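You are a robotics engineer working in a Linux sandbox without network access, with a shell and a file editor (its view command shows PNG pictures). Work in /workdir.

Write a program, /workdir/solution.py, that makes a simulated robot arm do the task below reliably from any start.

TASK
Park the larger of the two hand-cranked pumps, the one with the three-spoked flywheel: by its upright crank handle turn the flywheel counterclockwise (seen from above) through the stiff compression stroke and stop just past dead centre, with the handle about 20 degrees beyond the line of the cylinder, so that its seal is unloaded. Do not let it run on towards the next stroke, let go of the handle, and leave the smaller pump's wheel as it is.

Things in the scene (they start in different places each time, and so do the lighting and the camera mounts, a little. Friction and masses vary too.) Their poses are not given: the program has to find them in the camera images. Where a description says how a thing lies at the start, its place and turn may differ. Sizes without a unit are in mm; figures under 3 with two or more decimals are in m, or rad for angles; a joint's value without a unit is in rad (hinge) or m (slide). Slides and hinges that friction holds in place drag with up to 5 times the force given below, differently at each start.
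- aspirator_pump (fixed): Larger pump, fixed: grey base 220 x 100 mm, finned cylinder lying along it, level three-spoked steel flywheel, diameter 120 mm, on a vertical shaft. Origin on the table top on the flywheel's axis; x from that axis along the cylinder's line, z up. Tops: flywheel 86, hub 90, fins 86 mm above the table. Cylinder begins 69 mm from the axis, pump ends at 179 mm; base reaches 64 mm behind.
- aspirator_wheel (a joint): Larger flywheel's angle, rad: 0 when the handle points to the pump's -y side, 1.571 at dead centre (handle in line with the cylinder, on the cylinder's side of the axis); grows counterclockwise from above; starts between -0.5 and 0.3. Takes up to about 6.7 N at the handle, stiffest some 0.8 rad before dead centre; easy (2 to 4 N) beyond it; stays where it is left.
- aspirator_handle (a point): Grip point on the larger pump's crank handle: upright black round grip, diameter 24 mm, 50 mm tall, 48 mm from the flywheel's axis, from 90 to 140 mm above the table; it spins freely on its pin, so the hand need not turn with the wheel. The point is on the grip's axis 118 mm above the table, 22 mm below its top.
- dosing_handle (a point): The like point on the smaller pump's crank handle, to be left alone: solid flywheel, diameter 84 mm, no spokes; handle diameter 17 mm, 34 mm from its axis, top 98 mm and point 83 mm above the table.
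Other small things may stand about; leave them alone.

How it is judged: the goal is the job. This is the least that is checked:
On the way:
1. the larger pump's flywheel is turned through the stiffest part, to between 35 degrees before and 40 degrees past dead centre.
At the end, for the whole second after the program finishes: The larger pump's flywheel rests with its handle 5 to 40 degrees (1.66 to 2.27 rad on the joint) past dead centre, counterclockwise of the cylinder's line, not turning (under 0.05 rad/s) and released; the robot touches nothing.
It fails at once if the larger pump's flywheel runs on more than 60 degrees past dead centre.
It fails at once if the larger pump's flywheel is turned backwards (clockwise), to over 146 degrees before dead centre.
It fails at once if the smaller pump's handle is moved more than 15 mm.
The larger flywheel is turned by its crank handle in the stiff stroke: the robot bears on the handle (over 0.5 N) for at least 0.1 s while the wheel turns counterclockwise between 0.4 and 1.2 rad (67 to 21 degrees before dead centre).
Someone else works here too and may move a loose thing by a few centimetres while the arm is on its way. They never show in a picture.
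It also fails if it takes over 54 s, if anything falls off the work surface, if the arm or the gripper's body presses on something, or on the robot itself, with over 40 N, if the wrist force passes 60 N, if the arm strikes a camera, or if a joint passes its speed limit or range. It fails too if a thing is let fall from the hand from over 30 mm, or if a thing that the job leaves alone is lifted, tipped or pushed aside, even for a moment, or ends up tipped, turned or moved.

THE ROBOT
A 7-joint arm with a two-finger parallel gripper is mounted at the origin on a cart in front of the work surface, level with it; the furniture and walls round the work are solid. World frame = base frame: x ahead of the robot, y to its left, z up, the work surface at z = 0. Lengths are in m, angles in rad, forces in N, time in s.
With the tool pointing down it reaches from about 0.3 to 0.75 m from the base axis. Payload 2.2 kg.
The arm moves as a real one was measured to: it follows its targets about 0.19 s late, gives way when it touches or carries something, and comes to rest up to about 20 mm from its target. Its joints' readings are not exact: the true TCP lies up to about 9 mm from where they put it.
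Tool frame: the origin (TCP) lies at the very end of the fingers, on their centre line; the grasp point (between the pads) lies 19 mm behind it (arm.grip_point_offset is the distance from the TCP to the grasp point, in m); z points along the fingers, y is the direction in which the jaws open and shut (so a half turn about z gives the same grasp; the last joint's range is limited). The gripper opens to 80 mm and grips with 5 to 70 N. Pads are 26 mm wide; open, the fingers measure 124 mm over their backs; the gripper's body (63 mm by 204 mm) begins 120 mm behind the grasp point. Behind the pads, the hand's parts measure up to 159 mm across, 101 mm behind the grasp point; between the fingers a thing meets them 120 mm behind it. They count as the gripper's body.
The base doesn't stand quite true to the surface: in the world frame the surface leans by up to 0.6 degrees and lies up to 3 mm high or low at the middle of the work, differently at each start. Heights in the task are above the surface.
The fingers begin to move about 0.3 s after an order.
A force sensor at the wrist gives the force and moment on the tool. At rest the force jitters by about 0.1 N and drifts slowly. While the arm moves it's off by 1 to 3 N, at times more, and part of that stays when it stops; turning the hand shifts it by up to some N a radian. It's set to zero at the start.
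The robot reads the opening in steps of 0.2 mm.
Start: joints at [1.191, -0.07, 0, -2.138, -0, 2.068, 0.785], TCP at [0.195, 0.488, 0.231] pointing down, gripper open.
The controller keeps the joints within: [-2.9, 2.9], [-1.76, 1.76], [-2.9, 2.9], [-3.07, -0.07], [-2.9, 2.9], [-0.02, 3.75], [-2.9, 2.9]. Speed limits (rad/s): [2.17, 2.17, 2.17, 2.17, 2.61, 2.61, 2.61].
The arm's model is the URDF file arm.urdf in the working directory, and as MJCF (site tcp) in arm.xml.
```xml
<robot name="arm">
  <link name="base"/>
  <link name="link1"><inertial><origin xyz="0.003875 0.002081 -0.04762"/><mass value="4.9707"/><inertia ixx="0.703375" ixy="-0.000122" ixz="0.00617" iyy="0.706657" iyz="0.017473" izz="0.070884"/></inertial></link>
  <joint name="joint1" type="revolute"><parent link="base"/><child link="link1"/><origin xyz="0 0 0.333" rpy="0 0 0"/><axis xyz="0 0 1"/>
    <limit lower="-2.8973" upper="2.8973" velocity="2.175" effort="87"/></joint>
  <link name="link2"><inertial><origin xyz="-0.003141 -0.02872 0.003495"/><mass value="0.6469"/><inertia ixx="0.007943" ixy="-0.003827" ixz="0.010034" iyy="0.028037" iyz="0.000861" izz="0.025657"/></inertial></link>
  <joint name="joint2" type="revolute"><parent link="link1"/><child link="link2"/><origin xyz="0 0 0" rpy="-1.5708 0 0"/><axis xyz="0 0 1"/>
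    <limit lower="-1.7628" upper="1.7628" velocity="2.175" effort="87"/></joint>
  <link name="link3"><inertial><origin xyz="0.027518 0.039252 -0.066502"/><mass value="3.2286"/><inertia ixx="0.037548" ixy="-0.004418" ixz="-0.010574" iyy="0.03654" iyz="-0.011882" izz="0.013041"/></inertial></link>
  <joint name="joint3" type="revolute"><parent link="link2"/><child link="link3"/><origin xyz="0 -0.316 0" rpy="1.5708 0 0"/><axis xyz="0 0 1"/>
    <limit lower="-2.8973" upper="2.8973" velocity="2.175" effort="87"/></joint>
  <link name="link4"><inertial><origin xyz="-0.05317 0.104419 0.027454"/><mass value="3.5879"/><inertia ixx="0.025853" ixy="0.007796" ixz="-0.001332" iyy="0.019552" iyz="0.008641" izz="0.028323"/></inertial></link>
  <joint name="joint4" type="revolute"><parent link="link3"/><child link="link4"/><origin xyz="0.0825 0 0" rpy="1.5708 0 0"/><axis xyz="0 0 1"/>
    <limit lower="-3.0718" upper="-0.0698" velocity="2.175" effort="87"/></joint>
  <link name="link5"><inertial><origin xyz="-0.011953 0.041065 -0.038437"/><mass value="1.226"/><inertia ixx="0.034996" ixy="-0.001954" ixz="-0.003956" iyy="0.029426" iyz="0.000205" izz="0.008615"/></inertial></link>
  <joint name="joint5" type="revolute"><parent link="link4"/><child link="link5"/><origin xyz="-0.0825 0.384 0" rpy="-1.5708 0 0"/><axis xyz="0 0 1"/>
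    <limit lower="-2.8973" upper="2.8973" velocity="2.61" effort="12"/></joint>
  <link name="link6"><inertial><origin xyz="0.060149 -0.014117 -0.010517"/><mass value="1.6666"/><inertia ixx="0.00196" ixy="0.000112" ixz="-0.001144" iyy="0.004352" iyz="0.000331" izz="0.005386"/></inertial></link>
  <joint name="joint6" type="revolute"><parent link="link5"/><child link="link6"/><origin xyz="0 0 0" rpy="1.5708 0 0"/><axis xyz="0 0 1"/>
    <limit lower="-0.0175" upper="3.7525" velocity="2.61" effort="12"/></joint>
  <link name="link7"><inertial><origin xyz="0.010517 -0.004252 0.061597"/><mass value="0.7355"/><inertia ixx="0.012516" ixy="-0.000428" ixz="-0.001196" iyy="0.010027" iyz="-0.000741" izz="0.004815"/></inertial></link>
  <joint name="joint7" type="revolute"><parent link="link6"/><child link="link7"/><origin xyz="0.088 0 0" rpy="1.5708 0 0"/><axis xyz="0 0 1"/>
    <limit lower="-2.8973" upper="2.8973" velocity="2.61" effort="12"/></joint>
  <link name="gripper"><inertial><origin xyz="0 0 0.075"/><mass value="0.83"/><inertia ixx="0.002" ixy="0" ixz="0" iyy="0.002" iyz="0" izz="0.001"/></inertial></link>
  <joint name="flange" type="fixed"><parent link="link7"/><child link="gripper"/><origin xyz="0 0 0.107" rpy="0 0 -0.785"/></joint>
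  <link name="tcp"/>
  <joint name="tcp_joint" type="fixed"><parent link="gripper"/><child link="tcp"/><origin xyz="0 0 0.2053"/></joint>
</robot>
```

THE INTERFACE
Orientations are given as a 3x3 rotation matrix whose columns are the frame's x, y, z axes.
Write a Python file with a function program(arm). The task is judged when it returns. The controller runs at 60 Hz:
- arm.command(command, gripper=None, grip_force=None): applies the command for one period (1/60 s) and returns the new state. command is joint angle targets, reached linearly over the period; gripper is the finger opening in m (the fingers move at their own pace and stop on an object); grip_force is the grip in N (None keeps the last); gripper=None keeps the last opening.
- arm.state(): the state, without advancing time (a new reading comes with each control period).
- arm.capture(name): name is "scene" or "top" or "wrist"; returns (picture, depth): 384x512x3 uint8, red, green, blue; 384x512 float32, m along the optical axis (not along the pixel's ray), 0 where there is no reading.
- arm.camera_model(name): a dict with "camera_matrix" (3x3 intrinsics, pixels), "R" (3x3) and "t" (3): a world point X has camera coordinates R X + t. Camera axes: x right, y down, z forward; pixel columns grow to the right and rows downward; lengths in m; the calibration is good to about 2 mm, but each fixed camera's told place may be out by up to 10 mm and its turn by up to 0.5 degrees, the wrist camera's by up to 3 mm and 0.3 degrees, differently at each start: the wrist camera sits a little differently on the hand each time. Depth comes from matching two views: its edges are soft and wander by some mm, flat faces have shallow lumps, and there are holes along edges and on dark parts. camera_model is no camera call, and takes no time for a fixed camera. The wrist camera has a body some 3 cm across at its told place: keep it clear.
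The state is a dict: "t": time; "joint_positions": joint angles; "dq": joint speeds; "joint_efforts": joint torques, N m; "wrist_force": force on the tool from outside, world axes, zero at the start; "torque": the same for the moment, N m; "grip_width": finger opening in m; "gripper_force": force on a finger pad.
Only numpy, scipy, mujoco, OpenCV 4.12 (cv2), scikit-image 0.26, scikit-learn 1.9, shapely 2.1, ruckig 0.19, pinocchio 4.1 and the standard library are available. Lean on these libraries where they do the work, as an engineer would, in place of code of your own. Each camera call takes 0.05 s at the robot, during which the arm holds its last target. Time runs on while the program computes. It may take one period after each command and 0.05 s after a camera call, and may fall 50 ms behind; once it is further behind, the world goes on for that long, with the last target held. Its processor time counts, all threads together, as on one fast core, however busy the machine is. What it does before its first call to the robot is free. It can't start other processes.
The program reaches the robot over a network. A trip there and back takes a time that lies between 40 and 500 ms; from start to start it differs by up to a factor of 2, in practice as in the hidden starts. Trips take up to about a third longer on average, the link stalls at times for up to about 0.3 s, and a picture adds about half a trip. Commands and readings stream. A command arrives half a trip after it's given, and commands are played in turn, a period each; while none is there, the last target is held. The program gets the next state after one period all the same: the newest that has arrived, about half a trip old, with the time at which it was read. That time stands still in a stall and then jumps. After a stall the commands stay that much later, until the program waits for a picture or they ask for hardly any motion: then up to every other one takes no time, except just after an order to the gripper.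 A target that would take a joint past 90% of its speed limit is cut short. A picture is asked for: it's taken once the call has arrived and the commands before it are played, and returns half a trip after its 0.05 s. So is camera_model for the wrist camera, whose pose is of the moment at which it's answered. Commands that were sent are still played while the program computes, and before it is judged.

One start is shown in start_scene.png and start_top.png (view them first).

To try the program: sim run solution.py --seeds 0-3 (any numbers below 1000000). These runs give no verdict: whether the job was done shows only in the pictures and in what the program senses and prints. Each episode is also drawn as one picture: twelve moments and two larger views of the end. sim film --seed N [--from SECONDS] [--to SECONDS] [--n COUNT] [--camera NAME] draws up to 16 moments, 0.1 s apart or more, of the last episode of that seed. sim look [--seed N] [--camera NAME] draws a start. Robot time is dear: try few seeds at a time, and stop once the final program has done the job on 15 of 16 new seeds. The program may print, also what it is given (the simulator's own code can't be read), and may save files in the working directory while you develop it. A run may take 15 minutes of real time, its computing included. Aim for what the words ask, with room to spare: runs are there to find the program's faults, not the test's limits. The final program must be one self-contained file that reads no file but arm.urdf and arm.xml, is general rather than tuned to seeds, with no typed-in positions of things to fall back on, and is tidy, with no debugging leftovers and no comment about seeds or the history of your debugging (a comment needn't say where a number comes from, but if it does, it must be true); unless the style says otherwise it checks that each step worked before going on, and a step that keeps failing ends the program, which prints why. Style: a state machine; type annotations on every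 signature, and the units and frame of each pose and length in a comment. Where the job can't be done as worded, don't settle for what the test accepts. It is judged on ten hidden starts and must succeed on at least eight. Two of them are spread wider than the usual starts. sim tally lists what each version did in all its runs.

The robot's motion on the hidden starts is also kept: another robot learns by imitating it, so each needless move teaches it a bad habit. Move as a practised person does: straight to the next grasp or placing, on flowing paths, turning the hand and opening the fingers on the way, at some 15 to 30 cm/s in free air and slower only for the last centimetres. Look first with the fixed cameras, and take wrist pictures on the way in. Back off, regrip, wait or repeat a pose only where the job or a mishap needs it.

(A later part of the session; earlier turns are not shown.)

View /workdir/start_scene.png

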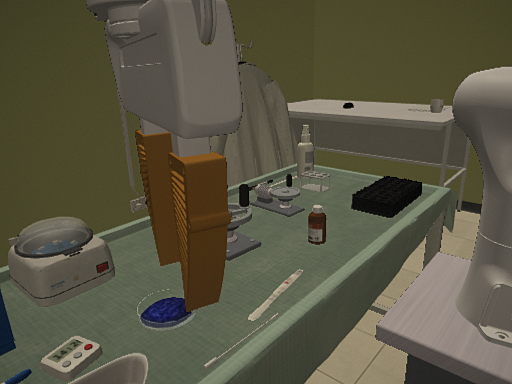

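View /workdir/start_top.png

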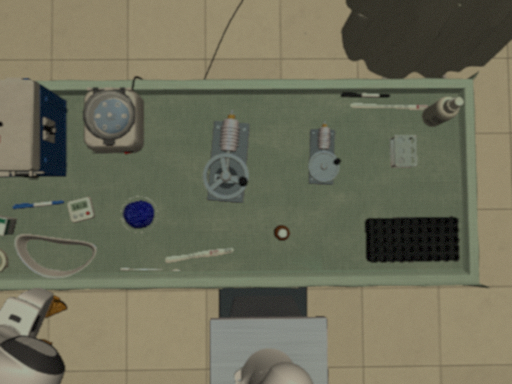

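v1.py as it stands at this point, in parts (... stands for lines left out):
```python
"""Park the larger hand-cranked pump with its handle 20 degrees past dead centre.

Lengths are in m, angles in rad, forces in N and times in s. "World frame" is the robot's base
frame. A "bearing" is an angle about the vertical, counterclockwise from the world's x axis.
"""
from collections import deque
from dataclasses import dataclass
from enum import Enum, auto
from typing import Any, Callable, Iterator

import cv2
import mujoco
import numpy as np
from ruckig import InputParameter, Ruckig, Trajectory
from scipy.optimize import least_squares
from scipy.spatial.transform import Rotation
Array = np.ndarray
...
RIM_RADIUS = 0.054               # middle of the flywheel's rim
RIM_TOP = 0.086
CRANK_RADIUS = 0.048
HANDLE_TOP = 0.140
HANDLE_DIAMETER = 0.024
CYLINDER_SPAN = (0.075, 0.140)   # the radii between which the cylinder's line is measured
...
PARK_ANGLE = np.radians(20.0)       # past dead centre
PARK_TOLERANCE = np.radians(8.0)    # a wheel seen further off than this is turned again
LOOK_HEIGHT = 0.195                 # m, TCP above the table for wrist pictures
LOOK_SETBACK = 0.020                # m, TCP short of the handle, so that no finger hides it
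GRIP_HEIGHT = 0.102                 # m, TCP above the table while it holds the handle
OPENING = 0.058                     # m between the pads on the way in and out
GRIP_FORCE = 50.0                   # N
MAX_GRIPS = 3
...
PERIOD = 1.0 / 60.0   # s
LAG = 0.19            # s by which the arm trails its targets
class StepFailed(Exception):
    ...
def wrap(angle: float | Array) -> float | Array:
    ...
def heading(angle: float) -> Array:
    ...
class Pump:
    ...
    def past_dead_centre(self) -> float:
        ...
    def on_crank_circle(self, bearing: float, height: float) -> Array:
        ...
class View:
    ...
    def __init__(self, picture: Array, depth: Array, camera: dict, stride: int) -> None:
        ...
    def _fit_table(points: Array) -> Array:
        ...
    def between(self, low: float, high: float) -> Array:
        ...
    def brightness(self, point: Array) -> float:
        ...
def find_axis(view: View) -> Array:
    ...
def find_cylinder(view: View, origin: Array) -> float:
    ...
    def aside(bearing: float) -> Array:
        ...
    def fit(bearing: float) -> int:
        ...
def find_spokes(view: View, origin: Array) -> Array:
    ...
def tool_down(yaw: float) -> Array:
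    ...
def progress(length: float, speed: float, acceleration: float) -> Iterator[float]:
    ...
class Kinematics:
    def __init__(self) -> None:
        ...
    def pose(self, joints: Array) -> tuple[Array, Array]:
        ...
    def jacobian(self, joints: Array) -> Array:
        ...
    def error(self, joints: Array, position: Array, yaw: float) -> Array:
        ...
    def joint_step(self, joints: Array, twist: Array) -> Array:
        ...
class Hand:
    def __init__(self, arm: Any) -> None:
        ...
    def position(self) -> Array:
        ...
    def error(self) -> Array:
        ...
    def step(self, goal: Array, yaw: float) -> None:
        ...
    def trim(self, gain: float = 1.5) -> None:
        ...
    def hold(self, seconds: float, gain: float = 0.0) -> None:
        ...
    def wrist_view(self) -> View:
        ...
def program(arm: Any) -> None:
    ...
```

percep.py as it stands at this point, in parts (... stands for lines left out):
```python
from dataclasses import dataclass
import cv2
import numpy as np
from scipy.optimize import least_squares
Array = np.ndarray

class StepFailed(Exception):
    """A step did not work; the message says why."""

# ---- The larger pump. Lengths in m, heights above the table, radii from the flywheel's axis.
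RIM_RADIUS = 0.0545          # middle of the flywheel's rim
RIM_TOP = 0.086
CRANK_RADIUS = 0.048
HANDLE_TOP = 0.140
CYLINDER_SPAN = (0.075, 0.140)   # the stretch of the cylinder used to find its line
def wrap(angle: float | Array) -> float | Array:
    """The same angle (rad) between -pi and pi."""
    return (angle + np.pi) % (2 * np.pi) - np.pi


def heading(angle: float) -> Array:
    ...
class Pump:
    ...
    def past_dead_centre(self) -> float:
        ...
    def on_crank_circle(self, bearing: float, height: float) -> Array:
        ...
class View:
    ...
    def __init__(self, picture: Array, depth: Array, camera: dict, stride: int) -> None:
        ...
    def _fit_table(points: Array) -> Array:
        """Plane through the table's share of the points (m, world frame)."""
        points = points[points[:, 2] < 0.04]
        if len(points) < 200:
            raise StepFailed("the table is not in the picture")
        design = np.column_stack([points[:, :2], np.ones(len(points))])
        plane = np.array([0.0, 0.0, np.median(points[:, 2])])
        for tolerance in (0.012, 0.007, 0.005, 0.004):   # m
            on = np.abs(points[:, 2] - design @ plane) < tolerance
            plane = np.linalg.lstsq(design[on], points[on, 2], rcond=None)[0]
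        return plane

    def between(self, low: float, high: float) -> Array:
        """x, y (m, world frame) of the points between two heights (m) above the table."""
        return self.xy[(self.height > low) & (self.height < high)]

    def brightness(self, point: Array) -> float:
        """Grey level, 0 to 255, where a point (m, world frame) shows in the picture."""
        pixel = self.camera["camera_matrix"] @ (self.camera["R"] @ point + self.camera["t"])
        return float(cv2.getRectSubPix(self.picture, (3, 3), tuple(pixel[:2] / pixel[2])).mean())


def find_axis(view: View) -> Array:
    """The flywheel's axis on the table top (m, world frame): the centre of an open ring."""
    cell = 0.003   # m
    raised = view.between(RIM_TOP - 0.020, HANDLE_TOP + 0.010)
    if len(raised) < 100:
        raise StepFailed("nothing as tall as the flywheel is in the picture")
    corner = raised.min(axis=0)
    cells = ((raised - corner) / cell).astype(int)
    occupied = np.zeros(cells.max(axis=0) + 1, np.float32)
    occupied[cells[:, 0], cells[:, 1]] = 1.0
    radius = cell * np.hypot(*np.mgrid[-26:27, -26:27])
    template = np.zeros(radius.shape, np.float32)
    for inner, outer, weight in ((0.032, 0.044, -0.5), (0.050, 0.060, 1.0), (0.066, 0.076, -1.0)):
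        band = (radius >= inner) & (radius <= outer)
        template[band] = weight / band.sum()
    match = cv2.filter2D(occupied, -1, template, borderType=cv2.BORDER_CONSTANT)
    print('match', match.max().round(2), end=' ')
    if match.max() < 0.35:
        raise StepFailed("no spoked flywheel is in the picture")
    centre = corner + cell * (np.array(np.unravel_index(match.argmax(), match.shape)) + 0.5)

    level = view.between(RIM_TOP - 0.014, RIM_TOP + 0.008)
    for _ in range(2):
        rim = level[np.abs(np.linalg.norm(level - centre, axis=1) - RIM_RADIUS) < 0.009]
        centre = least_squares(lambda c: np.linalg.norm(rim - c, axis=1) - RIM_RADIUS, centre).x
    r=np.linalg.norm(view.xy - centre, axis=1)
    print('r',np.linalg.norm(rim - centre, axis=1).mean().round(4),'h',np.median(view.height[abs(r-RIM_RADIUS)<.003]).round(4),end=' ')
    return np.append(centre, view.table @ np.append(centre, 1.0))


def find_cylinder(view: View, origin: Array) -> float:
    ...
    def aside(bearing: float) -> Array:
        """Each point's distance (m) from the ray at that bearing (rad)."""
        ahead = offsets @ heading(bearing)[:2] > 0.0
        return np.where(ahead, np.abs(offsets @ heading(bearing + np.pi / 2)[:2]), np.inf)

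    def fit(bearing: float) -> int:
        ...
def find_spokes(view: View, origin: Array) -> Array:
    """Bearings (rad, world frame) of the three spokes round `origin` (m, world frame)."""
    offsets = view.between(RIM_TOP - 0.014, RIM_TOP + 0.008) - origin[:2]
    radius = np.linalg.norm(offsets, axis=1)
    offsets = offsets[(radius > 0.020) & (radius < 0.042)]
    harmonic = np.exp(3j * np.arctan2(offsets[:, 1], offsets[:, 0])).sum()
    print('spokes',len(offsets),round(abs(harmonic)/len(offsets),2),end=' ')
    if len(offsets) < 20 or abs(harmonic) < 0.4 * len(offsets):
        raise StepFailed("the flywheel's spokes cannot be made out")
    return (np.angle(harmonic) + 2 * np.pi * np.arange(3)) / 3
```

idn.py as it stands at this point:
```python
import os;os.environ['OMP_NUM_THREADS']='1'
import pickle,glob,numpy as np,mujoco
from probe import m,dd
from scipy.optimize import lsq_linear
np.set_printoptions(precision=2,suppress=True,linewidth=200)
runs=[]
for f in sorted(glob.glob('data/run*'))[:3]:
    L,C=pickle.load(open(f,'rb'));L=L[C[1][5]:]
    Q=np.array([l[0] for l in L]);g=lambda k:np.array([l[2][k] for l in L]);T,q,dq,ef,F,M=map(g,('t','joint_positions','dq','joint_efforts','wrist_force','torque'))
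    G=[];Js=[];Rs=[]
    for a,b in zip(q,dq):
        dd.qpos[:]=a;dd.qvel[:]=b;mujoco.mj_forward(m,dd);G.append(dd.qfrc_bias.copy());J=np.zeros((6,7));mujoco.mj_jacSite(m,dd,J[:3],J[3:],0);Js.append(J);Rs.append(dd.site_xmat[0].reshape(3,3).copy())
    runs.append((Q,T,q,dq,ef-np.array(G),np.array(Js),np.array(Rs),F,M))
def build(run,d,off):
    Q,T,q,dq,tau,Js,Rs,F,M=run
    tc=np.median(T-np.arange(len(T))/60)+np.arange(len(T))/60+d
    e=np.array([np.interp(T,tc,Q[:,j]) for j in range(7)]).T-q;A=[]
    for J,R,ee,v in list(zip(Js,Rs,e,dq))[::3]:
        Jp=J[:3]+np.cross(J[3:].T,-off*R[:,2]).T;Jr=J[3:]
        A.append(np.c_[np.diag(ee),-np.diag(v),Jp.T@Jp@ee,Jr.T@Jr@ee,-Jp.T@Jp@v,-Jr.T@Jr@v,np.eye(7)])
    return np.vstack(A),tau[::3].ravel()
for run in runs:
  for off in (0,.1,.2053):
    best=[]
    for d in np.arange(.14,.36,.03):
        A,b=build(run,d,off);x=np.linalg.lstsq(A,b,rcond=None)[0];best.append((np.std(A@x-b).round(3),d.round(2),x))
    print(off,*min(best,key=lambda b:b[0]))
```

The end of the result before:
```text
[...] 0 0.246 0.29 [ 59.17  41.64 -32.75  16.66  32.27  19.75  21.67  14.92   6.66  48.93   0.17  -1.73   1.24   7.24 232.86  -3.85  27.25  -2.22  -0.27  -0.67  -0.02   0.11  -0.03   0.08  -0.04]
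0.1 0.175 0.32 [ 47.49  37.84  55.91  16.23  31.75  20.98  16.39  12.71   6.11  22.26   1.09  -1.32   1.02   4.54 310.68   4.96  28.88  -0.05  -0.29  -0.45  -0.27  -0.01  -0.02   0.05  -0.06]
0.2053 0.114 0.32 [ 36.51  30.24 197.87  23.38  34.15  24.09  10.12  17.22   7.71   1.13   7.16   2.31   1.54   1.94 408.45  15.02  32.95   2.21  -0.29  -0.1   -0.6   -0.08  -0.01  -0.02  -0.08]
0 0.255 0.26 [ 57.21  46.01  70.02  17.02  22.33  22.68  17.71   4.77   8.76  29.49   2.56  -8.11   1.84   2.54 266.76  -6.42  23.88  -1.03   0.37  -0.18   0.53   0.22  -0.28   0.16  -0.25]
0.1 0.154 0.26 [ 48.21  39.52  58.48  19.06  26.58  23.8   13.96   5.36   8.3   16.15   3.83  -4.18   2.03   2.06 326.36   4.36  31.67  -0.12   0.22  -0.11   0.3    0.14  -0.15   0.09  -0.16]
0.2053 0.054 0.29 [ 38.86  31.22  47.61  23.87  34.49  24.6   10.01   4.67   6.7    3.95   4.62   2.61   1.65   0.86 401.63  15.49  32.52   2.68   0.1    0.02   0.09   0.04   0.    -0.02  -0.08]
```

```bash
cd /workdir; cat >> idn.py <<'E'
print('torque ref point / friction')
for Q,T,q,dq,tau,Js,Rs,F,M in runs:
    k=np.linalg.norm(F,axis=1)>6
    z=Rs[:,:,2];X=np.cross(z,F)[k].ravel();print('lever',(X@M[k].ravel())/(X@X), 'res',np.std(M[k].ravel()-X*(X@M[k].ravel())/(X@X)))
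    for off in (0,.1,.15,.2053):
        Mt=M+np.cross(-off*z,F)
        r=tau+np.einsum('nij,ni->nj',Js,np.c_[F,Mt])
        print(off,'min',np.percentile(r,3,axis=0),'max',np.percentile(r,97,axis=0))
E
python idn.py | sed -n '/torque ref/,$p'
```

```text
torque ref point / friction
lever 0.28273700028446686 res 0.14983563722188845
0 min [-1.6  -3.67 -1.64 -2.35 -1.75 -4.72 -0.5 ] max [0.34 3.4  0.27 2.27 1.04 1.72 0.43]
0.1 min [-1.6  -3.67 -1.53 -1.34 -1.3  -3.41 -0.5 ] max [0.34 2.13 0.25 2.15 0.87 1.47 0.43]
0.15 min [-1.6  -3.67 -1.48 -1.05 -1.08 -2.76 -0.5 ] max [0.34 1.52 0.24 2.11 0.78 1.35 0.43]
0.2053 min [-1.6  -3.66 -1.43 -0.73 -0.83 -2.03 -0.5 ] max [0.35 0.8  0.23 2.11 0.69 1.21 0.43]
lever 0.29002974020986266 res 0.1885571338528725
0 min [-1.24 -3.6  -1.58 -5.16 -2.12 -6.45 -0.54] max [0.69 5.41 0.6  1.97 1.01 1.95 0.42]
0.1 min [-1.24 -3.66 -1.44 -3.59 -1.54 -4.55 -0.54] max [0.69 3.47 0.6  1.94 1.   1.6  0.42]
0.15 min [-1.24 -3.72 -1.37 -2.8  -1.27 -3.56 -0.54] max [0.7  2.53 0.6  1.93 1.   1.43 0.42]
0.2053 min [-1.23 -3.77 -1.3  -1.92 -0.96 -2.53 -0.54] max [0.7  1.48 0.6  1.92 1.   1.23 0.42]
lever 0.29353073792790074 res 0.15588978090551578
0 min [-0.67 -5.2  -1.6  -2.24 -4.73 -3.55 -0.46] max [1.22 1.83 1.11 4.13 0.68 2.98 0.43]
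0.1 min [-0.65 -4.32 -1.36 -1.49 -3.38 -2.73 -0.46] max [1.23 1.16 1.12 3.26 0.68 2.15 0.43]
0.15 min [-0.64 -3.89 -1.24 -1.11 -2.71 -2.3  -0.46] max [1.23 0.84 1.12 2.83 0.68 1.78 0.43]
0.2053 min [-0.63 -3.43 -1.11 -0.82 -1.99 -1.86 -0.46] max [1.24 0.5  1.12 2.41 0.68 1.37 0.43]
```

```bash
cd /workdir; cat > solution.py <<'E'
"""Park the larger hand-cranked pump with its handle 20 degrees past dead centre.

The top camera finds the pump and the wrist camera refines it. The hand then takes the handle
from above, carries it round the flywheel's axis, lets go, rises and checks the wheel's angle.

Lengths are in m, angles in rad, forces in N and times in s. The "world frame" is the robot's
base frame. A "bearing" is an angle about the vertical, counterclockwise from the world's x axis.
"""
from collections import Counter
from dataclasses import dataclass
from enum import Enum, auto
from typing import Any, Callable, Iterator

import cv2
import mujoco
import numpy as np
from ruckig import InputParameter, Ruckig, Trajectory
from scipy.optimize import least_squares
from scipy.spatial.transform import Rotation

Array = np.ndarray

# The larger pump, m. Heights are above the table, radii from the flywheel's axis.
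RIM_RADIUS = 0.054                 # middle of the flywheel's rim
RIM_TOP = 0.086
CRANK_RADIUS = 0.048
HANDLE_TOP = 0.140
HANDLE_DIAMETER = 0.024
CYLINDER_SPAN = (0.075, 0.140)     # the radii between which the cylinder's line is measured

# The job.
PARK_ANGLE = np.radians(20.0)      # rad past dead centre
PARK_TOLERANCE = np.radians(9.0)   # rad; a wheel seen further off than this is turned again
LOOK_HEIGHT = 0.195                # m, TCP above the table for wrist pictures
LOOK_SETBACK = 0.020               # m, TCP short of the handle, which brings the wheel into view
GRIP_HEIGHT = 0.102                # m, TCP above the table while it holds the handle
OPENING = 0.056                    # m between the pads on the way in and out
GRIP_FORCE = 55.0                  # N
CRANK_SPEED = 0.9                  # rad/s
FIRST_PUSH = 6.0                   # N at the handle until the wheel's drag has been felt
MAX_PUSH = 34.0                    # N at the handle that is fed forward at most
FREE_FORCE_LIMIT = 15.0            # N at the wrist that count as a collision in free air
HELD_FORCE_LIMIT = 45.0            # N at the wrist that count as a jam while cranking
MAX_TRIES = 3                      # of any one step

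# The arm. Its springs and dampers are rounded from a fit to logged targets and joint efforts.
PERIOD = 1.0 / 60.0                # s
REACH = (0.26, 0.76)               # m from the base axis, tool down
JOINT_SPRINGS = np.array([40.0, 30.0, 50.0, 25.0, 35.0, 25.0, 10.0])   # N m/rad
JOINT_DAMPERS = np.array([4.0, 6.0, 5.0, 5.0, 3.0, 2.0, 1.0])          # N m s/rad
TCP_SPRINGS = np.array([400.0] * 3 + [15.0] * 3)                       # N/m, N m/rad
TCP_DAMPERS = np.array([37.0] * 3 + [2.0] * 3)                         # N s/m, N m s/rad
SMOOTHING = 0.2                    # s, time constant of the estimates of friction and drag


class StepFailed(Exception):
    """A step did not work; the message says why."""


def wrap(angle: float) -> float:
    """The same angle (rad) between -pi and pi."""
    return float((angle + np.pi) % (2 * np.pi) - np.pi)


def heading(bearing: float) -> Array:
    """Level unit vector (world frame) at a bearing (rad)."""
    return np.array([np.cos(bearing), np.sin(bearing), 0.0])


def bearing_of(vector: Array) -> float:
    """Bearing (rad) of a vector in the world frame."""
    return float(np.arctan2(vector[1], vector[0]))


# ---------------------------------------------------------------------------------- Seeing

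@dataclass
class Pump:
    """Where the larger pump stands and how its wheel is turned."""
    origin: Array     # m, world frame: the table top on the flywheel's axis
    cylinder: float   # rad, world frame: bearing of the cylinder from the axis
    crank: float      # rad, world frame: bearing of the handle from the axis

    def past_dead_centre(self) -> float:
        """How far (rad) the handle is counterclockwise of the cylinder's line."""
        return wrap(self.crank - self.cylinder)


def crank_point(origin: Array, bearing: float, height: float) -> Array:
    """Point (m, world frame) on the axis of a handle at `bearing` (rad), `height` m up."""
    return origin + CRANK_RADIUS * heading(bearing) + [0.0, 0.0, height]


class View:
    """A colour and depth picture, with every `stride`-th pixel as a point over the table."""

    def __init__(self, picture: Array, depth: Array, camera: dict[str, Array], stride: int) -> None:
        self.picture, self.camera = picture, camera
        matrix = camera["camera_matrix"]
        rows, columns = (stride * index for index in np.nonzero(depth[::stride, ::stride]))
        rays = np.column_stack([(columns - matrix[0, 2]) / matrix[0, 0],
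                                (rows - matrix[1, 2]) / matrix[1, 1], np.ones(len(rows))])
        points = np.einsum("ni,ij->nj", rays * depth[rows, columns, None] - camera["t"], camera["R"])
        in_front = (points[:, 0] > 0.2) & (np.hypot(points[:, 0], points[:, 1]) < 0.95)
        points = points[in_front & (points[:, 2] > -0.05)]   # m, world frame
        self.table = self._fit_table(points[::11])           # z = table . (x, y, 1), m, world frame
        self.xy = points[:, :2]                              # m, world frame
        self.height = points[:, 2] - (self.xy * self.table[:2]).sum(axis=1) - self.table[2]   # m

    @staticmethod
    def _fit_table(points: Array) -> Array:
        """The plane through those of the points (m, world frame) that lie on the table."""
        points = points[points[:, 2] < 0.04]
        if len(points) < 200:
            raise StepFailed("the table is not in the picture")
        design = np.column_stack([points[:, :2], np.ones(len(points))])
        plane = np.array([0.0, 0.0, np.median(points[:, 2])])
        for tolerance in (0.012, 0.007, 0.005, 0.004):   # m
            on = np.abs(points[:, 2] - design @ plane) < tolerance
            plane = np.linalg.lstsq(design[on], points[on, 2], rcond=None)[0]
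        return plane

    def between(self, low: float, high: float) -> Array:
        """x, y (m, world frame) of the points between two heights (m) above the table."""
        return self.xy[(self.height > low) & (self.height < high)]

    def wheel_level(self, origin: Array, inner: float, outer: float) -> Array:
        """Offsets (m, world axes) from `origin` of points as high as the wheel, between radii (m)."""
        offsets = self.between(RIM_TOP - 0.017, RIM_TOP + 0.008) - origin[:2]
        radius = np.linalg.norm(offsets, axis=1)
        return offsets[(radius > inner) & (radius < outer)]

    def brightness(self, point: Array) -> float:
        """Grey level, 0 to 255, where a point (m, world frame) shows in the picture."""
        pixel = self.camera["camera_matrix"] @ (self.camera["R"] @ point + self.camera["t"])
        return float(cv2.getRectSubPix(self.picture, (3, 3), tuple(pixel[:2] / pixel[2])).mean())


def find_axis(view: View) -> Array:
    """The table top (m, world frame) under the centre of an open ring the size of the flywheel."""
    cell = 0.003   # m
    raised = view.between(RIM_TOP - 0.020, HANDLE_TOP + 0.010)
    if len(raised) < 100:
        raise StepFailed("nothing as tall as the flywheel is in the picture")
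    corner = raised.min(axis=0)
    cells = ((raised - corner) / cell).astype(int)
    occupied = np.zeros(cells.max(axis=0) + 1, np.float32)
    occupied[cells[:, 0], cells[:, 1]] = 1.0

    radius = cell * np.hypot(*np.mgrid[-26:27, -26:27])
    template = np.zeros(radius.shape, np.float32)   # gaps between the spokes, rim, free air; m
    for inner, outer, weight in ((0.032, 0.044, -0.5), (0.050, 0.060, 1.0), (0.066, 0.076, -1.0)):
        band = (radius >= inner) & (radius <= outer)
        template[band] = weight / band.sum()
    match = cv2.filter2D(occupied, -1, template, borderType=cv2.BORDER_CONSTANT)
    if match.max() < 0.33:
        raise StepFailed("no spoked flywheel is in the picture")

    centre = corner + cell * (np.array(np.unravel_index(match.argmax(), match.shape)) + 0.5)
    for _ in range(2):
        rim = view.wheel_level(centre, RIM_RADIUS - 0.009, RIM_RADIUS + 0.009)
        if len(rim) < 50:
            raise StepFailed("too little of the flywheel's rim is in the picture")
        centre = centre + least_squares(
            lambda shift: np.linalg.norm(rim - shift, axis=1) - RIM_RADIUS, np.zeros(2)).x
    return np.append(centre, view.table @ np.append(centre, 1.0))


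def find_spokes(view: View, origin: Array) -> Array:
    """Bearings (rad) of the spokes round `origin` (m, world frame); one carries the handle."""
    offsets = view.wheel_level(origin, 0.020, 0.042)
    harmonic = np.exp(3j * np.arctan2(offsets[:, 1], offsets[:, 0])).sum()
    if len(offsets) < 20 or abs(harmonic) < 0.4 * len(offsets):
        raise StepFailed("the flywheel's spokes cannot be made out")
    return (np.angle(harmonic) + 2 * np.pi * np.arange(3)) / 3


def find_handle(view: View, origin: Array) -> float:
    """Bearing (rad) from `origin` (m, world frame) of the spoke that carries the black handle."""
    spokes = find_spokes(view, origin)
    greys = [view.brightness(crank_point(origin, spoke, HANDLE_TOP - 0.005)) for spoke in spokes]
    if min(greys) > 0.75 * np.median(greys):
        raise StepFailed("the black handle cannot be made out")
    return float(spokes[np.argmin(greys)])


def find_cylinder(view: View, origin: Array) -> float:
    """Bearing (rad) of the cylinder from the axis at `origin` (m, world frame)."""
    offsets = view.wheel_level(origin, *CYLINDER_SPAN)

    def aside(bearing: float) -> Array:
        """Each point's distance (m) from the ray at that bearing (rad)."""
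        ahead = offsets @ heading(bearing)[:2] > 0.0
        return np.where(ahead, np.abs(offsets @ heading(bearing + np.pi / 2)[:2]), np.inf)

    def support(bearing: float) -> int:
        """Points on a cylinder at that bearing (rad), less those in the air beside it."""
        distance = aside(bearing)
        return int(np.sum(distance < 0.022) - np.sum((distance > 0.030) & (distance < 0.050)))

    best = max(np.radians(np.arange(-180, 180, 4)), key=support)
    if support(best) < 120:
        raise StepFailed("the pump's cylinder cannot be made out")
    for _ in range(2):
        best = bearing_of(offsets[aside(best) < 0.032].mean(axis=0))
    return best


# ---------------------------------------------------------------------------------- Moving

def progress(length: float, speed: float, acceleration: float) -> Iterator[float]:
    """Share (0 to 1) done after each period of a smooth move of `length` m or rad, rest to rest."""
    length = max(length, 1e-6)
    limits = InputParameter(1)
    limits.current_position, limits.target_position = [0.0], [length]
    limits.max_velocity, limits.max_acceleration = [speed], [acceleration]
    limits.max_jerk = [4.0 * acceleration]
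    trajectory = Trajectory(1)
    Ruckig(1).calculate(limits, trajectory)
    for time in np.arange(PERIOD, trajectory.duration + PERIOD, PERIOD):
        yield trajectory.at_time(min(time, trajectory.duration))[0][0] / length


class ArmModel:
    """Kinematics and statics of the arm. Joints are in rad; Jacobians have world axes."""

    def __init__(self) -> None:
        self.model = mujoco.MjModel.from_xml_path("arm.xml")
        self.data = mujoco.MjData(self.model)

    def pose(self, joints: Array) -> tuple[Array, Array]:
        """Position (m) and orientation of the TCP, world frame."""
        self.data.qpos[:] = joints
        mujoco.mj_kinematics(self.model, self.data)
        return self.data.site_xpos[0].copy(), self.data.site_xmat[0].reshape(3, 3).copy()

    def jacobians(self, joints: Array) -> tuple[Array, Array]:
        """6 x 7 Jacobians of the TCP and of the wrist point that the sensor's moment refers to."""
        self.pose(joints)
        mujoco.mj_comPos(self.model, self.data)
        tcp, wrist = np.zeros((2, 6, 7))
        mujoco.mj_jacSite(self.model, self.data, tcp[:3], tcp[3:], 0)
        mujoco.mj_jacBody(self.model, self.data, wrist[:3], wrist[3:], self.model.body("link7").id)
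        return tcp, wrist

    def own_weight(self, joints: Array) -> Array:
        """Joint torques (N m) that hold the arm up."""
        self.data.qpos[:] = joints
        mujoco.mj_forward(self.model, self.data)
        return self.data.qfrc_bias.copy()

    def solve(self, joints: Array, position: Array, yaw: float) -> Array:
        """Joints near `joints` with the TCP at `position` (m, world frame), pointing down.

        The tool's x axis takes the bearing `yaw` (rad). Joint 3 stays, and with it the elbow.
        """
        wanted = np.column_stack([heading(yaw), heading(yaw - np.pi / 2), [0.0, 0.0, -1.0]])
        moving = [0, 1, 3, 4, 5, 6]
        joints = joints.copy()
        for _ in range(2):
            here, turn = self.pose(joints)
            error = np.append(position - here, Rotation.from_matrix(wanted @ turn.T).as_rotvec())
            joints[moving] += np.linalg.solve(self.jacobians(joints)[0][:, moving], error)
        return joints


class Hand:
    """Leads the downward-pointing hand along a path, one control period at a time.

    The arm is a spring between its targets and its joints. Each target is therefore set as far
    off the path as it takes to overcome damping and joint friction and to give a wanted push.
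    """

    def __init__(self, arm: Any) -> None:
        self.arm = arm
        self.model = ArmModel()
        self.state = arm.state()
        measured = self.state["joint_positions"]
        self.goal, turn = self.model.pose(measured)   # m, world frame: the TCP's place on the path
        self.yaw = bearing_of(turn[:, 0])             # rad, bearing of the tool's x axis
        self.joints = self.model.solve(measured, self.goal, self.yaw)   # rad, on the path
        self.friction = self._spring_torque()         # N m that the joints themselves take
        self.sensor_zero = np.zeros(6)                # N and N m, world axes
        self.opening: float | None = None             # m, the order to the fingers

        camera = arm.camera_model("wrist")            # kept as camera coordinates of the tool frame
        self.mount = {"camera_matrix": camera["camera_matrix"], "R": camera["R"] @ turn,
                      "t": camera["R"] @ self.goal + camera["t"]}

    def position(self) -> Array:
        """Where the joints' readings put the TCP, m, world frame."""
        return self.model.pose(self.state["joint_positions"])[0]

    def wrench(self) -> Array:
        """Force (N) and moment (N m) on the tool from outside, world axes."""
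        return np.append(self.state["wrist_force"], self.state["torque"]) - self.sensor_zero

    def zero_sensor(self) -> None:
        """Take the present reading as no load; the hand must be at rest and touch nothing."""
        self.sensor_zero = self.sensor_zero + self.wrench()

    def _spring_torque(self) -> Array:
        """Joint efforts (N m) beyond those that carry the arm's weight."""
        return self.state["joint_efforts"] - self.model.own_weight(self.state["joint_positions"])

    def step(self, goal: Array, yaw: float, push: Array | None = None) -> None:
        """Go on to `goal` (m, world frame) and `yaw` (rad) within one period.

        `push` (N, world axes) is given while the hand may be in contact. It then exerts that
        force and yields to all others; with None it is taken to be in free air.
        """
        torque = self._spring_torque()
        if push is not None:
            torque += self.model.jacobians(self.state["joint_positions"])[1].T @ self.wrench()
        self.friction += (torque - self.friction) * PERIOD / SMOOTHING

        joints = self.model.solve(self.joints, goal, yaw)
        speeds = (joints - self.joints) / PERIOD
        self.joints, self.goal, self.yaw = joints, goal, yaw
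        tcp = self.model.jacobians(joints)[0]
        needed = self.friction + JOINT_DAMPERS * speeds + tcp.T @ (TCP_DAMPERS * (tcp @ speeds))
        if push is not None:
            needed += tcp[:3].T @ push
        stiffness = np.diag(JOINT_SPRINGS) + tcp.T @ np.diag(TCP_SPRINGS) @ tcp
        self.state = self.arm.command(joints + np.linalg.solve(stiffness, needed),
                                      gripper=self.opening, grip_force=GRIP_FORCE)

    def check_force(self, limit: float) -> None:
        """Fail if the force on the tool is over `limit` N."""
        force = np.linalg.norm(self.wrench()[:3])
        if force > limit:
            raise StepFailed(f"the hand met a force of {force:.0f} N")

    def hold_until(self, done: Callable[[], bool], timeout: float, push: Array | None = None) -> bool:
        """Stay until `done`, for at most `timeout` s, and tell if it came; `push` as in `step`."""
        for _ in range(round(timeout / PERIOD)):
            if done():
                return True
            self.step(self.goal, self.yaw, push)
        return done()

    def wrist_view(self) -> View:
        """A wrist picture, placed in the world frame by the joints' readings."""
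        self.hold_until(lambda: np.abs(self.state["dq"]).max() < 0.12, 1.0)   # rad/s, s
        picture, depth = self.arm.capture("wrist")
        self.state = self.arm.state()
        position, turn = self.model.pose(self.state["joint_positions"])
        rotation = self.mount["R"] @ turn.T
        camera = {**self.mount, "R": rotation, "t": self.mount["t"] - rotation @ position}
        return View(picture, depth, camera, stride=2)


# ---------------------------------------------------------------------------------- The job

class Step(Enum):
    """The states of the job."""
    SURVEY = auto()
    APPROACH = auto()
    LOOK = auto()
    REACH = auto()
    GRIP = auto()
    CRANK = auto()
    RELEASE = auto()
    RISE = auto()
    DONE = auto()
    ABANDONED = auto()


AFTER_FAILURE = {
    Step.SURVEY: Step.SURVEY,
    Step.APPROACH: Step.ABANDONED,
    Step.LOOK: Step.LOOK,
    Step.REACH: Step.RELEASE,
    Step.GRIP: Step.RELEASE,
    Step.CRANK: Step.RELEASE,
    Step.RELEASE: Step.RELEASE,
    Step.RISE: Step.ABANDONED,
}


class Job:
    """The state machine. Each state's method returns the next state or raises StepFailed."""

    pump: Pump

    def __init__(self, arm: Any) -> None:
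        self.arm = arm
        self.hand = Hand(arm)
        self.push = np.zeros(3)   # N, world axes: what the hand is exerting on the handle
        self.reaches = 0

    def run(self) -> None:
        """Go through the states until the job is done or has to be given up."""
        actions = {Step.SURVEY: self.survey, Step.APPROACH: self.approach, Step.LOOK: self.look,
                   Step.REACH: self.reach, Step.GRIP: self.grip, Step.CRANK: self.crank,
                   Step.RELEASE: self.release, Step.RISE: self.rise}
        failures: Counter[Step] = Counter()
        step = Step.SURVEY
        while step in actions:
            try:
                step = actions[step]()
            except StepFailed as reason:
                print(f"{step.name} failed: {reason}")
                failures[step] += 1
                retry = AFTER_FAILURE[step]
                step = Step.ABANDONED if retry is step and failures[step] >= MAX_TRIES else retry
        print("The pump is parked." if step is Step.DONE else "Gave up: the pump is not known to be parked.")

    def survey(self) -> Step:
        """Find the pump with the top camera."""
        view = View(*self.arm.capture("top"), self.arm.camera_model("top"), stride=1)
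        origin = find_axis(view)
        self.pump = Pump(origin, find_cylinder(view, origin), find_handle(view, origin))
        for bearing in (self.pump.crank, self.pump.cylinder):
            if not REACH[0] < np.hypot(*crank_point(origin, bearing, 0.0)[:2]) < REACH[1]:
                raise StepFailed("the handle's path is out of reach")
        return Step.APPROACH

    def approach(self) -> Step:
        """Go straight to above the handle, turning the jaws square to the cylinder's line."""
        hand, pump = self.hand, self.pump
        outward = bearing_of(pump.origin)
        yaw = outward + wrap(2 * (pump.cylinder - outward)) / 2   # rad; a half turn is the same grasp
        end = crank_point(pump.origin, pump.crank, 0.0) - LOOK_SETBACK * heading(yaw)   # m, world frame
        end[2] = LOOK_HEIGHT
        start, start_yaw = hand.goal, hand.yaw
        hand.opening = OPENING
        for share in progress(np.linalg.norm(end - start), speed=0.28, acceleration=0.5):
            hand.step(start + share * (end - start), start_yaw + share * (yaw - start_yaw))
            hand.check_force(FREE_FORCE_LIMIT)
        return Step.LOOK

    def look(self) -> Step:
        """Measure the wheel with the wrist camera, and decide whether it has to be turned."""
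        view = self.hand.wrist_view()
        self.hand.zero_sensor()
        origin = find_axis(view)
        if np.linalg.norm(origin - self.pump.origin) > 0.05:   # m
            raise StepFailed("the wrist camera does not see the flywheel where it should be")
        crank = min(find_spokes(view, origin), key=lambda spoke: abs(wrap(spoke - self.pump.crank)))
        self.pump = Pump(origin, self.pump.cylinder, float(crank))
        angle = self.pump.past_dead_centre()
        print(f"The handle is at {np.degrees(angle):+.1f} degrees from dead centre.")
        if abs(angle - PARK_ANGLE) < PARK_TOLERANCE:
            return Step.DONE
        if self.reaches >= MAX_TRIES:
            print(f"The wheel is still not parked after {MAX_TRIES} tries.")
            return Step.ABANDONED
        return Step.REACH

    def reach(self) -> Step:
        """Curve over the handle and down until the fingers stand astride it."""
        hand = self.hand
        self.reaches += 1
        start = hand.goal                                                     # m, world frame
        end = crank_point(self.pump.origin, self.pump.crank, GRIP_HEIGHT)     # m, world frame
        length = np.linalg.norm(end - start)
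        for share in progress(length, speed=0.15, acceleration=0.3):
            left = (1.0 - share) ** np.array([4, 4, 1])   # the sideways part is over first
            hand.step(end + left * (start - end), hand.yaw)
            hand.check_force(FREE_FORCE_LIMIT)

        def astride() -> bool:
            """Whether the pads are on either side of the handle."""
            hand.check_force(FREE_FORCE_LIMIT)
            miss = hand.position() - end   # m, world axes
            return bool(np.hypot(miss[0], miss[1]) < 0.004 and abs(miss[2]) < 0.015)

        if not hand.hold_until(astride, 2.0):
            raise StepFailed("the hand did not get to the handle")
        return Step.GRIP

    def grip(self) -> Step:
        """Close on the handle, yielding to it, and check that it is between the pads."""
        hand = self.hand
        hand.opening = 0.0
        closed = hand.hold_until(lambda: hand.state["gripper_force"] > 0.5 * GRIP_FORCE, 2.5, self.push)
        width = hand.state["grip_width"]   # m
        if not closed or abs(width - HANDLE_DIAMETER) > 0.008:
            raise StepFailed(f"the fingers stopped at {1000 * width:.0f} mm, not on the handle")
        return Step.CRANK

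    def crank(self) -> Step:
        """Carry the handle round to the parking angle.

        The drag felt at the wrist is fed forward along the circle. The arm's spring thus stays
        all but slack, and cannot throw the wheel on where the stroke eases.
        """
        hand, pump = self.hand, self.pump
        first, sweep = pump.crank, PARK_ANGLE - pump.past_dead_centre()   # rad
        sense = np.sign(sweep)
        centre = hand.goal - CRANK_RADIUS * heading(first)   # m, world frame: of the TCP's circle
        drag = 0.0                                           # N along the way of turning

        def advance(bearing: float) -> None:
            """One period of leading the handle to `bearing` (rad), with the checks on it."""
            nonlocal drag
            pump.crank = bearing_of(hand.position() - centre)
            felt = -hand.wrench()[:3] @ heading(pump.crank + sense * np.pi / 2)
            if abs(wrap(pump.crank - first)) < np.radians(3.0):
                felt += FIRST_PUSH
            drag += (np.clip(felt, 0.0, MAX_PUSH) - drag) * PERIOD / SMOOTHING
            self.push = drag * heading(bearing + sense * np.pi / 2)
            hand.step(centre + CRANK_RADIUS * heading(bearing), hand.yaw, self.push)
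            hand.check_force(HELD_FORCE_LIMIT)
            if hand.state["grip_width"] < 0.5 * HANDLE_DIAMETER:
                raise StepFailed("the handle slipped out of the fingers")
            if abs(wrap(bearing - pump.crank)) > np.radians(75.0):
                raise StepFailed("the wheel does not follow")

        for share in progress(abs(sweep), CRANK_SPEED, acceleration=1.0):
            advance(first + share * sweep)
        for _ in range(round(3.0 / PERIOD)):
            if sense * (PARK_ANGLE - pump.past_dead_centre()) < np.radians(2.0):
                return Step.RELEASE
            advance(first + sweep)
        raise StepFailed("the wheel stopped short")

    def release(self) -> Step:
        """Take the load off the arm while the fingers get going, so that it does not spring."""
        hand = self.hand
        hand.opening = OPENING
        start, end = hand.goal, hand.position()   # m, world frame
        push, self.push = self.push, np.zeros(3)
        for share in (1.0 - np.cos(np.linspace(0.0, np.pi, round(0.25 / PERIOD)))) / 2:
            hand.step(start + share * (end - start), hand.yaw, (1.0 - share) * push)
        if not hand.hold_until(lambda: hand.state["grip_width"] > HANDLE_DIAMETER + 0.008, 2.0, self.push):
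            raise StepFailed("the fingers did not open")
        return Step.RISE

    def rise(self) -> Step:
        """Lift the fingers straight off the handle."""
        hand = self.hand
        start = hand.goal                                         # m, world frame
        lift = self.pump.origin[2] + LOOK_HEIGHT - start[2]       # m
        for share in progress(abs(lift), speed=0.2, acceleration=0.5):
            hand.step(start + [0.0, 0.0, share * lift], hand.yaw)
            hand.check_force(HELD_FORCE_LIMIT)
        return Step.LOOK


def program(arm: Any) -> None:
    """Park the larger pump."""
    cv2.setNumThreads(1)
    Job(arm).run()
E
cat > fake.py <<'E'
"""Offline stand-in for the arm and wheel, for tuning the controller only."""
import os;os.environ['OMP_NUM_THREADS']='1'
import sys,numpy as np,mujoco,importlib
import solution as S
class Fake:
    def __init__(s,C,cyl,th0,fr,bump,trip,seed=0,err=(0,0)):
        s.m=mujoco.MjModel.from_xml_path('arm.xml');s.m.opt.timestep=1/600;s.m.opt.gravity[:]=0
        s.m.dof_frictionloss[:]=[.7,.7,.6,.9,.3,.45,.43];s.m.dof_solimp[:,:2]=.9999;s.m.dof_solref[:,0]=.004
        s.d=mujoco.MjData(s.m);s.q0=np.array([1.191,-.07,0,-2.138,0,2.068,.785]);s.d.qpos[:]=s.q0;s.tg=s.q0.copy()
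        s.C=np.array(C)+[*err,0];s.cyl=cyl;s.th=th0;s.w=0;s.fr=fr;s.bump=bump;s.n=max(1,round(trip*30));s.rng=np.random.default_rng(seed)
        s.cq=[];s.sq=[];s.gq=[.08]*18;s.width=.08;s.off=None;s.log=[];s.t=0;s.g=S.ArmModel();s.bias=np.zeros(3);s.F=np.zeros(3);s.play((s.q0,None))
    def hp(s): return s.C+.048*S.heading(s.cyl-np.pi/2+s.th)
    def play(s,c):
        m,d=s.m,s.d;q,g=c;s.gq.append(s.gq[-1] if g is None else g);go=s.gq.pop(0)
        s.width+=np.clip(go-s.width,-.105/60,.105/60);J=np.zeros((6,7));mujoco.mj_forward(m,d)
        near=np.linalg.norm((d.site_xpos[0]-s.hp())[:2])<.02 and d.site_xpos[0][2]<.135
        if (near or s.off is not None) and s.width<=.0206:
            s.width=.0206
            if s.off is None:
                e=d.site_xpos[0]-s.hp();y=d.site_xmat[0].reshape(3,3)[:,1];s.off=e-y*(e@y)*np.array([1,1,0])
        else: s.off=None
        for i in range(10):
            mujoco.mj_step1(m,d);mujoco.mj_jacSite(m,d,J[:3],J[3:],0);tg=s.tg+(q-s.tg)*(i+1)/10
            tau=(np.diag(S.JOINT_SPRINGS)+J.T@np.diag(S.TCP_SPRINGS)@J)@(tg-d.qpos)-(np.diag(S.JOINT_DAMPERS)+J.T@np.diag(S.TCP_DAMPERS)@J)@d.qvel
            F=np.zeros(3);t=S.heading(s.cyl+s.th)
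            if s.off is not None: F=6000*(s.hp()+s.off-d.site_xpos[0])+60*(t*s.w*.048-J[:3]@d.qvel)
            res=s.fr+s.bump*np.exp(-((s.th-.77)/.5)**2);v=s.w*.048+(-F@t)/.6/600;v=np.sign(v)*max(0,abs(v)-res/.6/600);s.w=v/.048;s.th+=s.w/600
            d.qfrc_applied[:]=tau+J[:3].T@F+d.qfrc_bias-np.array([0,-.9,0,.8,0,.4,0]);mujoco.mj_step2(m,d)
        s.tg=q;s.t+=1/60;sp=np.linalg.norm(J[:3]@d.qvel)
        s.bias+=-s.bias*.01+s.rng.normal(size=3)*min(sp,.1)*2;Fm=F+s.bias+s.rng.normal(size=3)*.1
        s.sq.append(dict(t=s.t,joint_positions=d.qpos.copy(),dq=d.qvel.copy(),joint_efforts=tau+s.g.own_weight(d.qpos)+np.array([.2,-.2,.2,0,0,0,-.08]),wrist_force=Fm,torque=np.cross(d.site_xpos[0]-d.xpos[7],F),grip_width=s.width,gripper_force=55.*(s.off is not None)))
        s.log.append((s.t,np.degrees(s.th)-90,F@S.heading(s.cyl+s.th-np.pi/2),F@t,F[2],*(d.site_xpos[0]-s.hp())*1e3,s.width*1e3,sp*1e3))
    def state(s): return s.sq[max(0,len(s.sq)-1-s.n)]
    def command(s,q,gripper=None,grip_force=None):
        s.cq.append((q.copy(),gripper));s.play(s.cq.pop(0) if len(s.cq)>s.n else (s.tg,None));return s.state()
    def wait(s,n):
        for _ in range(n): s.play(s.cq.pop(0) if s.cq else (s.tg,None))
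    def camera_model(s,n): return dict(camera_matrix=np.eye(3),R=np.eye(3),t=np.zeros(3))
    def capture(s,n): s.wait(3*s.n+3);return n,None
def run(C,cyl,th0,fr,bump,trip,seed=0,err=(.002,-.002),verbose=0):
    f=Fake(C,cyl,th0,fr,bump,trip,seed,err);S.View=lambda n,*a,**k:n
    S.find_axis=lambda v:np.array(C)+(np.array([.012,-.012,0]) if v=='top' else 0)
    S.find_cylinder=lambda v,o:cyl;S.find_handle=lambda v,o:cyl-np.pi/2+f.th;S.find_spokes=lambda v,o:[cyl-np.pi/2+f.th]
    msgs=[];S.print=msgs.append;S.program(f);f.wait(60);L=np.array(f.log)
    g=np.nonzero(L[:,8]<21)[0];low=(L[:,7]<142)&(L[:,8]>21)
    hz=np.hypot(L[:,5],L[:,6]);pre=np.arange(len(L))<g[0]
    print(f"fr {fr} bump {bump} trip {trip}: end {L[-1,1]:.1f} T {L[-1,0]-1:.1f} crank {L[g[-1],0]-L[g[0],0]:.1f} Fr {abs(L[:,2]).max():.1f} Ft {abs(L[:,3]).max():.1f} Fz {abs(L[:,4]).max():.1f} miss in {hz[low&pre].max():.1f} grip {hz[g[0]]:.1f} out {hz[low&~pre].max():.1f} zmin {L[:,7].min():.0f} zgrip {L[g[0],7]:.0f} wmax {np.diff(L[:,1]).max()*60:.0f}",[m for m in msgs if 'fail' in m or 'Gave' in m],len(msgs))
    if verbose: np.set_printoptions(precision=1,suppress=True,linewidth=200);print(L[150::10])
if __name__=='__main__':
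    run((.46,-.16,0),.7,-.4,12,4,.22,verbose=1)
    for i,(fr,b) in enumerate(((2.5,4),(9,4),(16,4),(15,18))):
        for trip in(.05,.25,.45):
            run([(.46,-.16,0),(.58,.1,0),(.4,.2,0)][(i+int(trip*10))%3],[.7,-.7,0,.3][i],[-.5,.3,0,-.2][i],fr,b,trip,i)
E
python fake.py
```

```text
fr 12 bump 4 trip 0.22: end 22.7 T 12.7 crank 4.3 Fr 3.9 Ft 16.0 Fz 3.0 miss in 7.2 grip 1.7 out 4.3 zmin 95 zgrip 103 wmax 107 [] 3
[[   2.5 -112.9    0.     0.     0.  -126.   281.9  211.1   56.   274.2]
 [   2.7 -112.9    0.     0.     0.  -113.8  238.7  210.8   56.   266.9]
 [   2.8 -112.9    0.     0.     0.   -97.7  196.6  210.    56.   276.1]
 [   3.  -112.9    0.     0.     0.   -78.   153.8  207.1   56.   290. ]
 [   3.2 -112.9    0.     0.     0.   -57.4  109.7  201.4   56.   295. ]
 [   3.3 -112.9    0.     0.     0.   -38.2   65.4  195.7   56.   286.2]
 [   3.5 -112.9    0.     0.     0.   -21.7   23.6  192.7   56.   244.5]
 [   3.7 -112.9    0.     0.     0.    -9.6   -7.2  191.7   56.   147.8]
 [   3.8 -112.9    0.     0.     0.    -3.4  -21.9  192.4   56.    43.8]
 [   4.  -112.9    0.     0.     0.    -2.7  -23.4  193.8   56.     9.4]
 [   4.2 -112.9    0.     0.     0.    -3.7  -22.4  195.2   56.    10.2]
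 [   4.3 -112.9    0.     0.     0.    -3.9  -22.   196.1   56.     2.3]
 [   4.5 -112.9    0.     0.     0.    -3.9  -22.   196.2   56.     0.4]
 [   4.7 -112.9    0.     0.     0.    -4.1  -21.8  196.1   56.     5. ]
 [   4.8 -112.9    0.     0.     0.    -5.   -17.6  193.5   56.    64.1]
 [   5.  -112.9    0.     0.     0.    -5.1   -7.2  182.2   56.   126. ]
 [   5.2 -112.9    0.     0.     0.    -4.     2.9  159.2   56.   168.3]
 [   5.3 -112.9    0.     0.     0.    -3.3    6.4  131.3   56.   162.3]
 [   5.5 -112.9    0.     0.     0.    -2.2    5.9  108.2   56.   108.3]
 [   5.7 -112.9    0.     0.     0.    -1.1    5.    96.4   56.    30.4]
 [   5.8 -112.9    0.     0.     0.    -0.8    4.    96.3   56.    19.3]
 [   6.  -112.9    0.     0.     0.     0.5    2.5  100.3   56.    27.5]
 [   6.2 -112.9    0.     0.     0.     1.     0.9  103.1   56.    10.5]
 [   6.3 -112.9    0.     0.     0.    -0.1    0.3  103.2   42.     9.6]
 [   6.5 -112.9    0.     0.     0.    -1.5    0.2  102.9   24.5    6.5]
 [   6.7 -112.9    2.     3.2   -0.6   -1.6   -0.4  102.9   20.6    0. ]
 [   6.8 -112.9    1.6    2.7   -0.8   -1.6   -0.5  102.9   20.6    3. ]
 [   7.  -112.9    0.9    0.9   -1.3   -1.2   -0.5  103.    20.6    2. ]
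 [   7.2 -112.9    1.2   -1.2   -1.7   -0.9   -0.4  103.1   20.6    2.8]
 [   7.3 -112.9    1.    -5.    -0.6   -0.3   -0.2  102.9   20.6    5.9]
 [   7.5 -112.9    0.5  -10.7    2.     0.6   -0.   102.5   20.6    5.7]
 [   7.7 -110.     1.9  -12.2    0.9    0.7    0.4  102.7   20.6   39.6]
 [   7.8  -97.     2.2  -12.3    0.     0.4    0.7  102.8   20.6   86.8]
 [   8.   -80.7    0.2  -12.8    1.5    0.3    0.9  102.6   20.6   68.6]
 [   8.2  -71.    -0.3  -13.8    1.4    0.2    1.3  102.6   20.6   33.6]
 [   8.3  -66.2    1.   -14.4    1.    -0.1    1.6  102.7   20.6   22.4]
 [   8.5  -60.4    1.4  -15.2    1.    -0.4    1.8  102.7   20.6   38.5]
 [   8.7  -51.4    0.2  -15.9    2.1   -0.6    1.9  102.5   20.6   51. ]
 [   8.9  -41.1   -1.6  -15.9    2.6   -0.7    2.   102.4   20.6   52.1]
 [   9.   -30.6   -2.4  -15.     2.8   -1.     1.9  102.4   20.6   53.7]
 [   9.2  -18.3   -1.1  -13.7    1.1   -1.6    1.5  102.6   20.6   69.2]
 [   9.4   -4.1   -2.3  -12.4    0.5   -1.9    1.2  102.7   20.6   66. ]
 [   9.5    6.3   -2.5  -12.1    0.6   -2.1    1.1  102.7   20.6   39. ]
 [   9.7   12.4   -1.3  -12.     1.    -2.5    0.8  102.7   20.6   24.9]
 [   9.9   16.5   -0.8  -12.     1.4   -2.6    0.6  102.6   20.6   18.1]
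 [  10.    19.6   -0.7  -12.     1.6   -2.7    0.5  102.6   20.6   13. ]
 [  10.2   21.6   -0.5  -12.     1.6   -2.7    0.4  102.6   20.6    7.7]
 [  10.4   22.6   -0.4  -12.     1.5   -2.8    0.4  102.6   20.6    2.1]
 [  10.5   22.7   -0.4  -11.9    1.5   -2.8    0.4  102.6   20.6    0.1]
 [  10.7   22.7   -1.3   -6.6    0.3   -2.     0.2  102.8   20.6   12.1]
 [  10.9   22.7    0.     0.     0.    -1.1   -0.5  102.8   22.4    2.1]
 [  11.    22.7    0.     0.     0.    -1.6   -0.4  102.4   39.9    2.9]
 [  11.2   22.7    0.     0.     0.    -1.8   -0.8  102.4   56.     2.4]
 [  11.4   22.7    0.     0.     0.    -1.7   -0.9  102.6   56.     9.2]
 [  11.5   22.7    0.     0.     0.    -0.7   -1.1  107.9   56.    64.6]
 [  11.7   22.7    0.     0.     0.    -3.    -0.4  126.9   56.   168.3]
 [  11.9   22.7    0.     0.     0.    -5.9    0.4  160.8   56.   223.8]
 [  12.    22.7    0.     0.     0.    -7.1    0.7  194.4   56.   157.9]
 [  12.2   22.7    0.     0.     0.    -6.5    0.5  208.5   56.    11.9]
 [  12.4   22.7    0.     0.     0.    -7.3    0.9  203.4   56.    55.3]
 [  12.5   22.7    0.     0.     0.    -7.1    1.3  195.3   56.    35.2]
 [  12.7   22.7    0.     0.     0.    -5.6    1.   192.3   56.     8.1]
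 [  12.9   22.7    0.     0.     0.    -5.     0.9  192.5   56.     3.1]
 [  13.    22.7    0.     0.     0.    -4.8    0.8  192.6   56.     0.2]
 [  13.2   22.7    0.     0.     0.    -4.8    0.8  192.6   56.     0. ]
 [  13.4   22.7    0.     0.     0.    -4.8    0.8  192.6   56.     0. ]
 [  13.5   22.7    0.     0.     0.    -4.8    0.8  192.6   56.     0. ]]
fr 2.5 bump 4 trip 0.05: end 24.8 T 11.7 crank 4.2 Fr 3.6 Ft 6.5 Fz 3.5 miss in 6.5 grip 2.6 out 4.1 zmin 101 zgrip 102 wmax 82 [] 3
fr 2.5 bump 4 trip 0.25: end 26.2 T 11.8 crank 4.4 Fr 5.3 Ft 6.5 Fz 4.3 miss in 5.9 grip 2.1 out 3.9 zmin 95 zgrip 102 wmax 88 [] 3
fr 2.5 bump 4 trip 0.45: end 27.1 T 14.3 crank 4.6 Fr 4.0 Ft 6.5 Fz 3.2 miss in 6.4 grip 3.4 out 5.2 zmin 94 zgrip 102 wmax 105 [] 3
fr 9 bump 4 trip 0.05: end 18.5 T 10.0 crank 3.3 Fr 4.4 Ft 13.0 Fz 2.4 miss in 4.4 grip 2.8 out 3.9 zmin 102 zgrip 104 wmax 68 [] 3
fr 9 bump 4 trip 0.25: end 19.3 T 12.0 crank 3.5 Fr 9.5 Ft 13.0 Fz 2.7 miss in 6.1 grip 4.1 out 3.3 zmin 94 zgrip 102 wmax 90 [] 3
fr 9 bump 4 trip 0.45: end 18.3 T 12.7 crank 3.9 Fr 9.1 Ft 13.0 Fz 3.8 miss in 5.1 grip 4.3 out 3.5 zmin 94 zgrip 102 wmax 97 [] 3
fr 16 bump 4 trip 0.05: end 19.3 T 9.8 crank 3.7 Fr 5.6 Ft 20.1 Fz 3.3 miss in 4.4 grip 3.1 out 5.1 zmin 101 zgrip 101 wmax 81 [] 3
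fr 16 bump 4 trip 0.25: end 19.6 T 11.8 crank 3.9 Fr 11.7 Ft 20.0 Fz 3.0 miss in 5.3 grip 5.0 out 3.6 zmin 95 zgrip 104 wmax 100 [] 3
fr 16 bump 4 trip 0.45: end 21.0 T 14.3 crank 4.1 Fr 10.1 Ft 20.0 Fz 4.0 miss in 7.3 grip 2.2 out 4.2 zmin 94 zgrip 103 wmax 111 [] 3
fr 15 bump 18 trip 0.05: end 18.1 T 11.3 crank 3.9 Fr 15.1 Ft 33.1 Fz 6.6 miss in 5.8 grip 3.0 out 5.9 zmin 101 zgrip 104 wmax 220 [] 3
fr 15 bump 18 trip 0.25: end 26.7 T 19.6 crank 12.3 Fr 20.5 Ft 33.1 Fz 6.4 miss in 4.6 grip 2.7 out 4.0 zmin 95 zgrip 105 wmax 267 [] 4
fr 15 bump 18 trip 0.45: end 27.9 T 30.5 crank 20.9 Fr 37.2 Ft 33.1 Fz 7.4 miss in 5.8 grip 3.5 out 19.7 zmin 93 zgrip 103 wmax 293 ['CRANK failed: the hand met a force of 46 N'] 6
```

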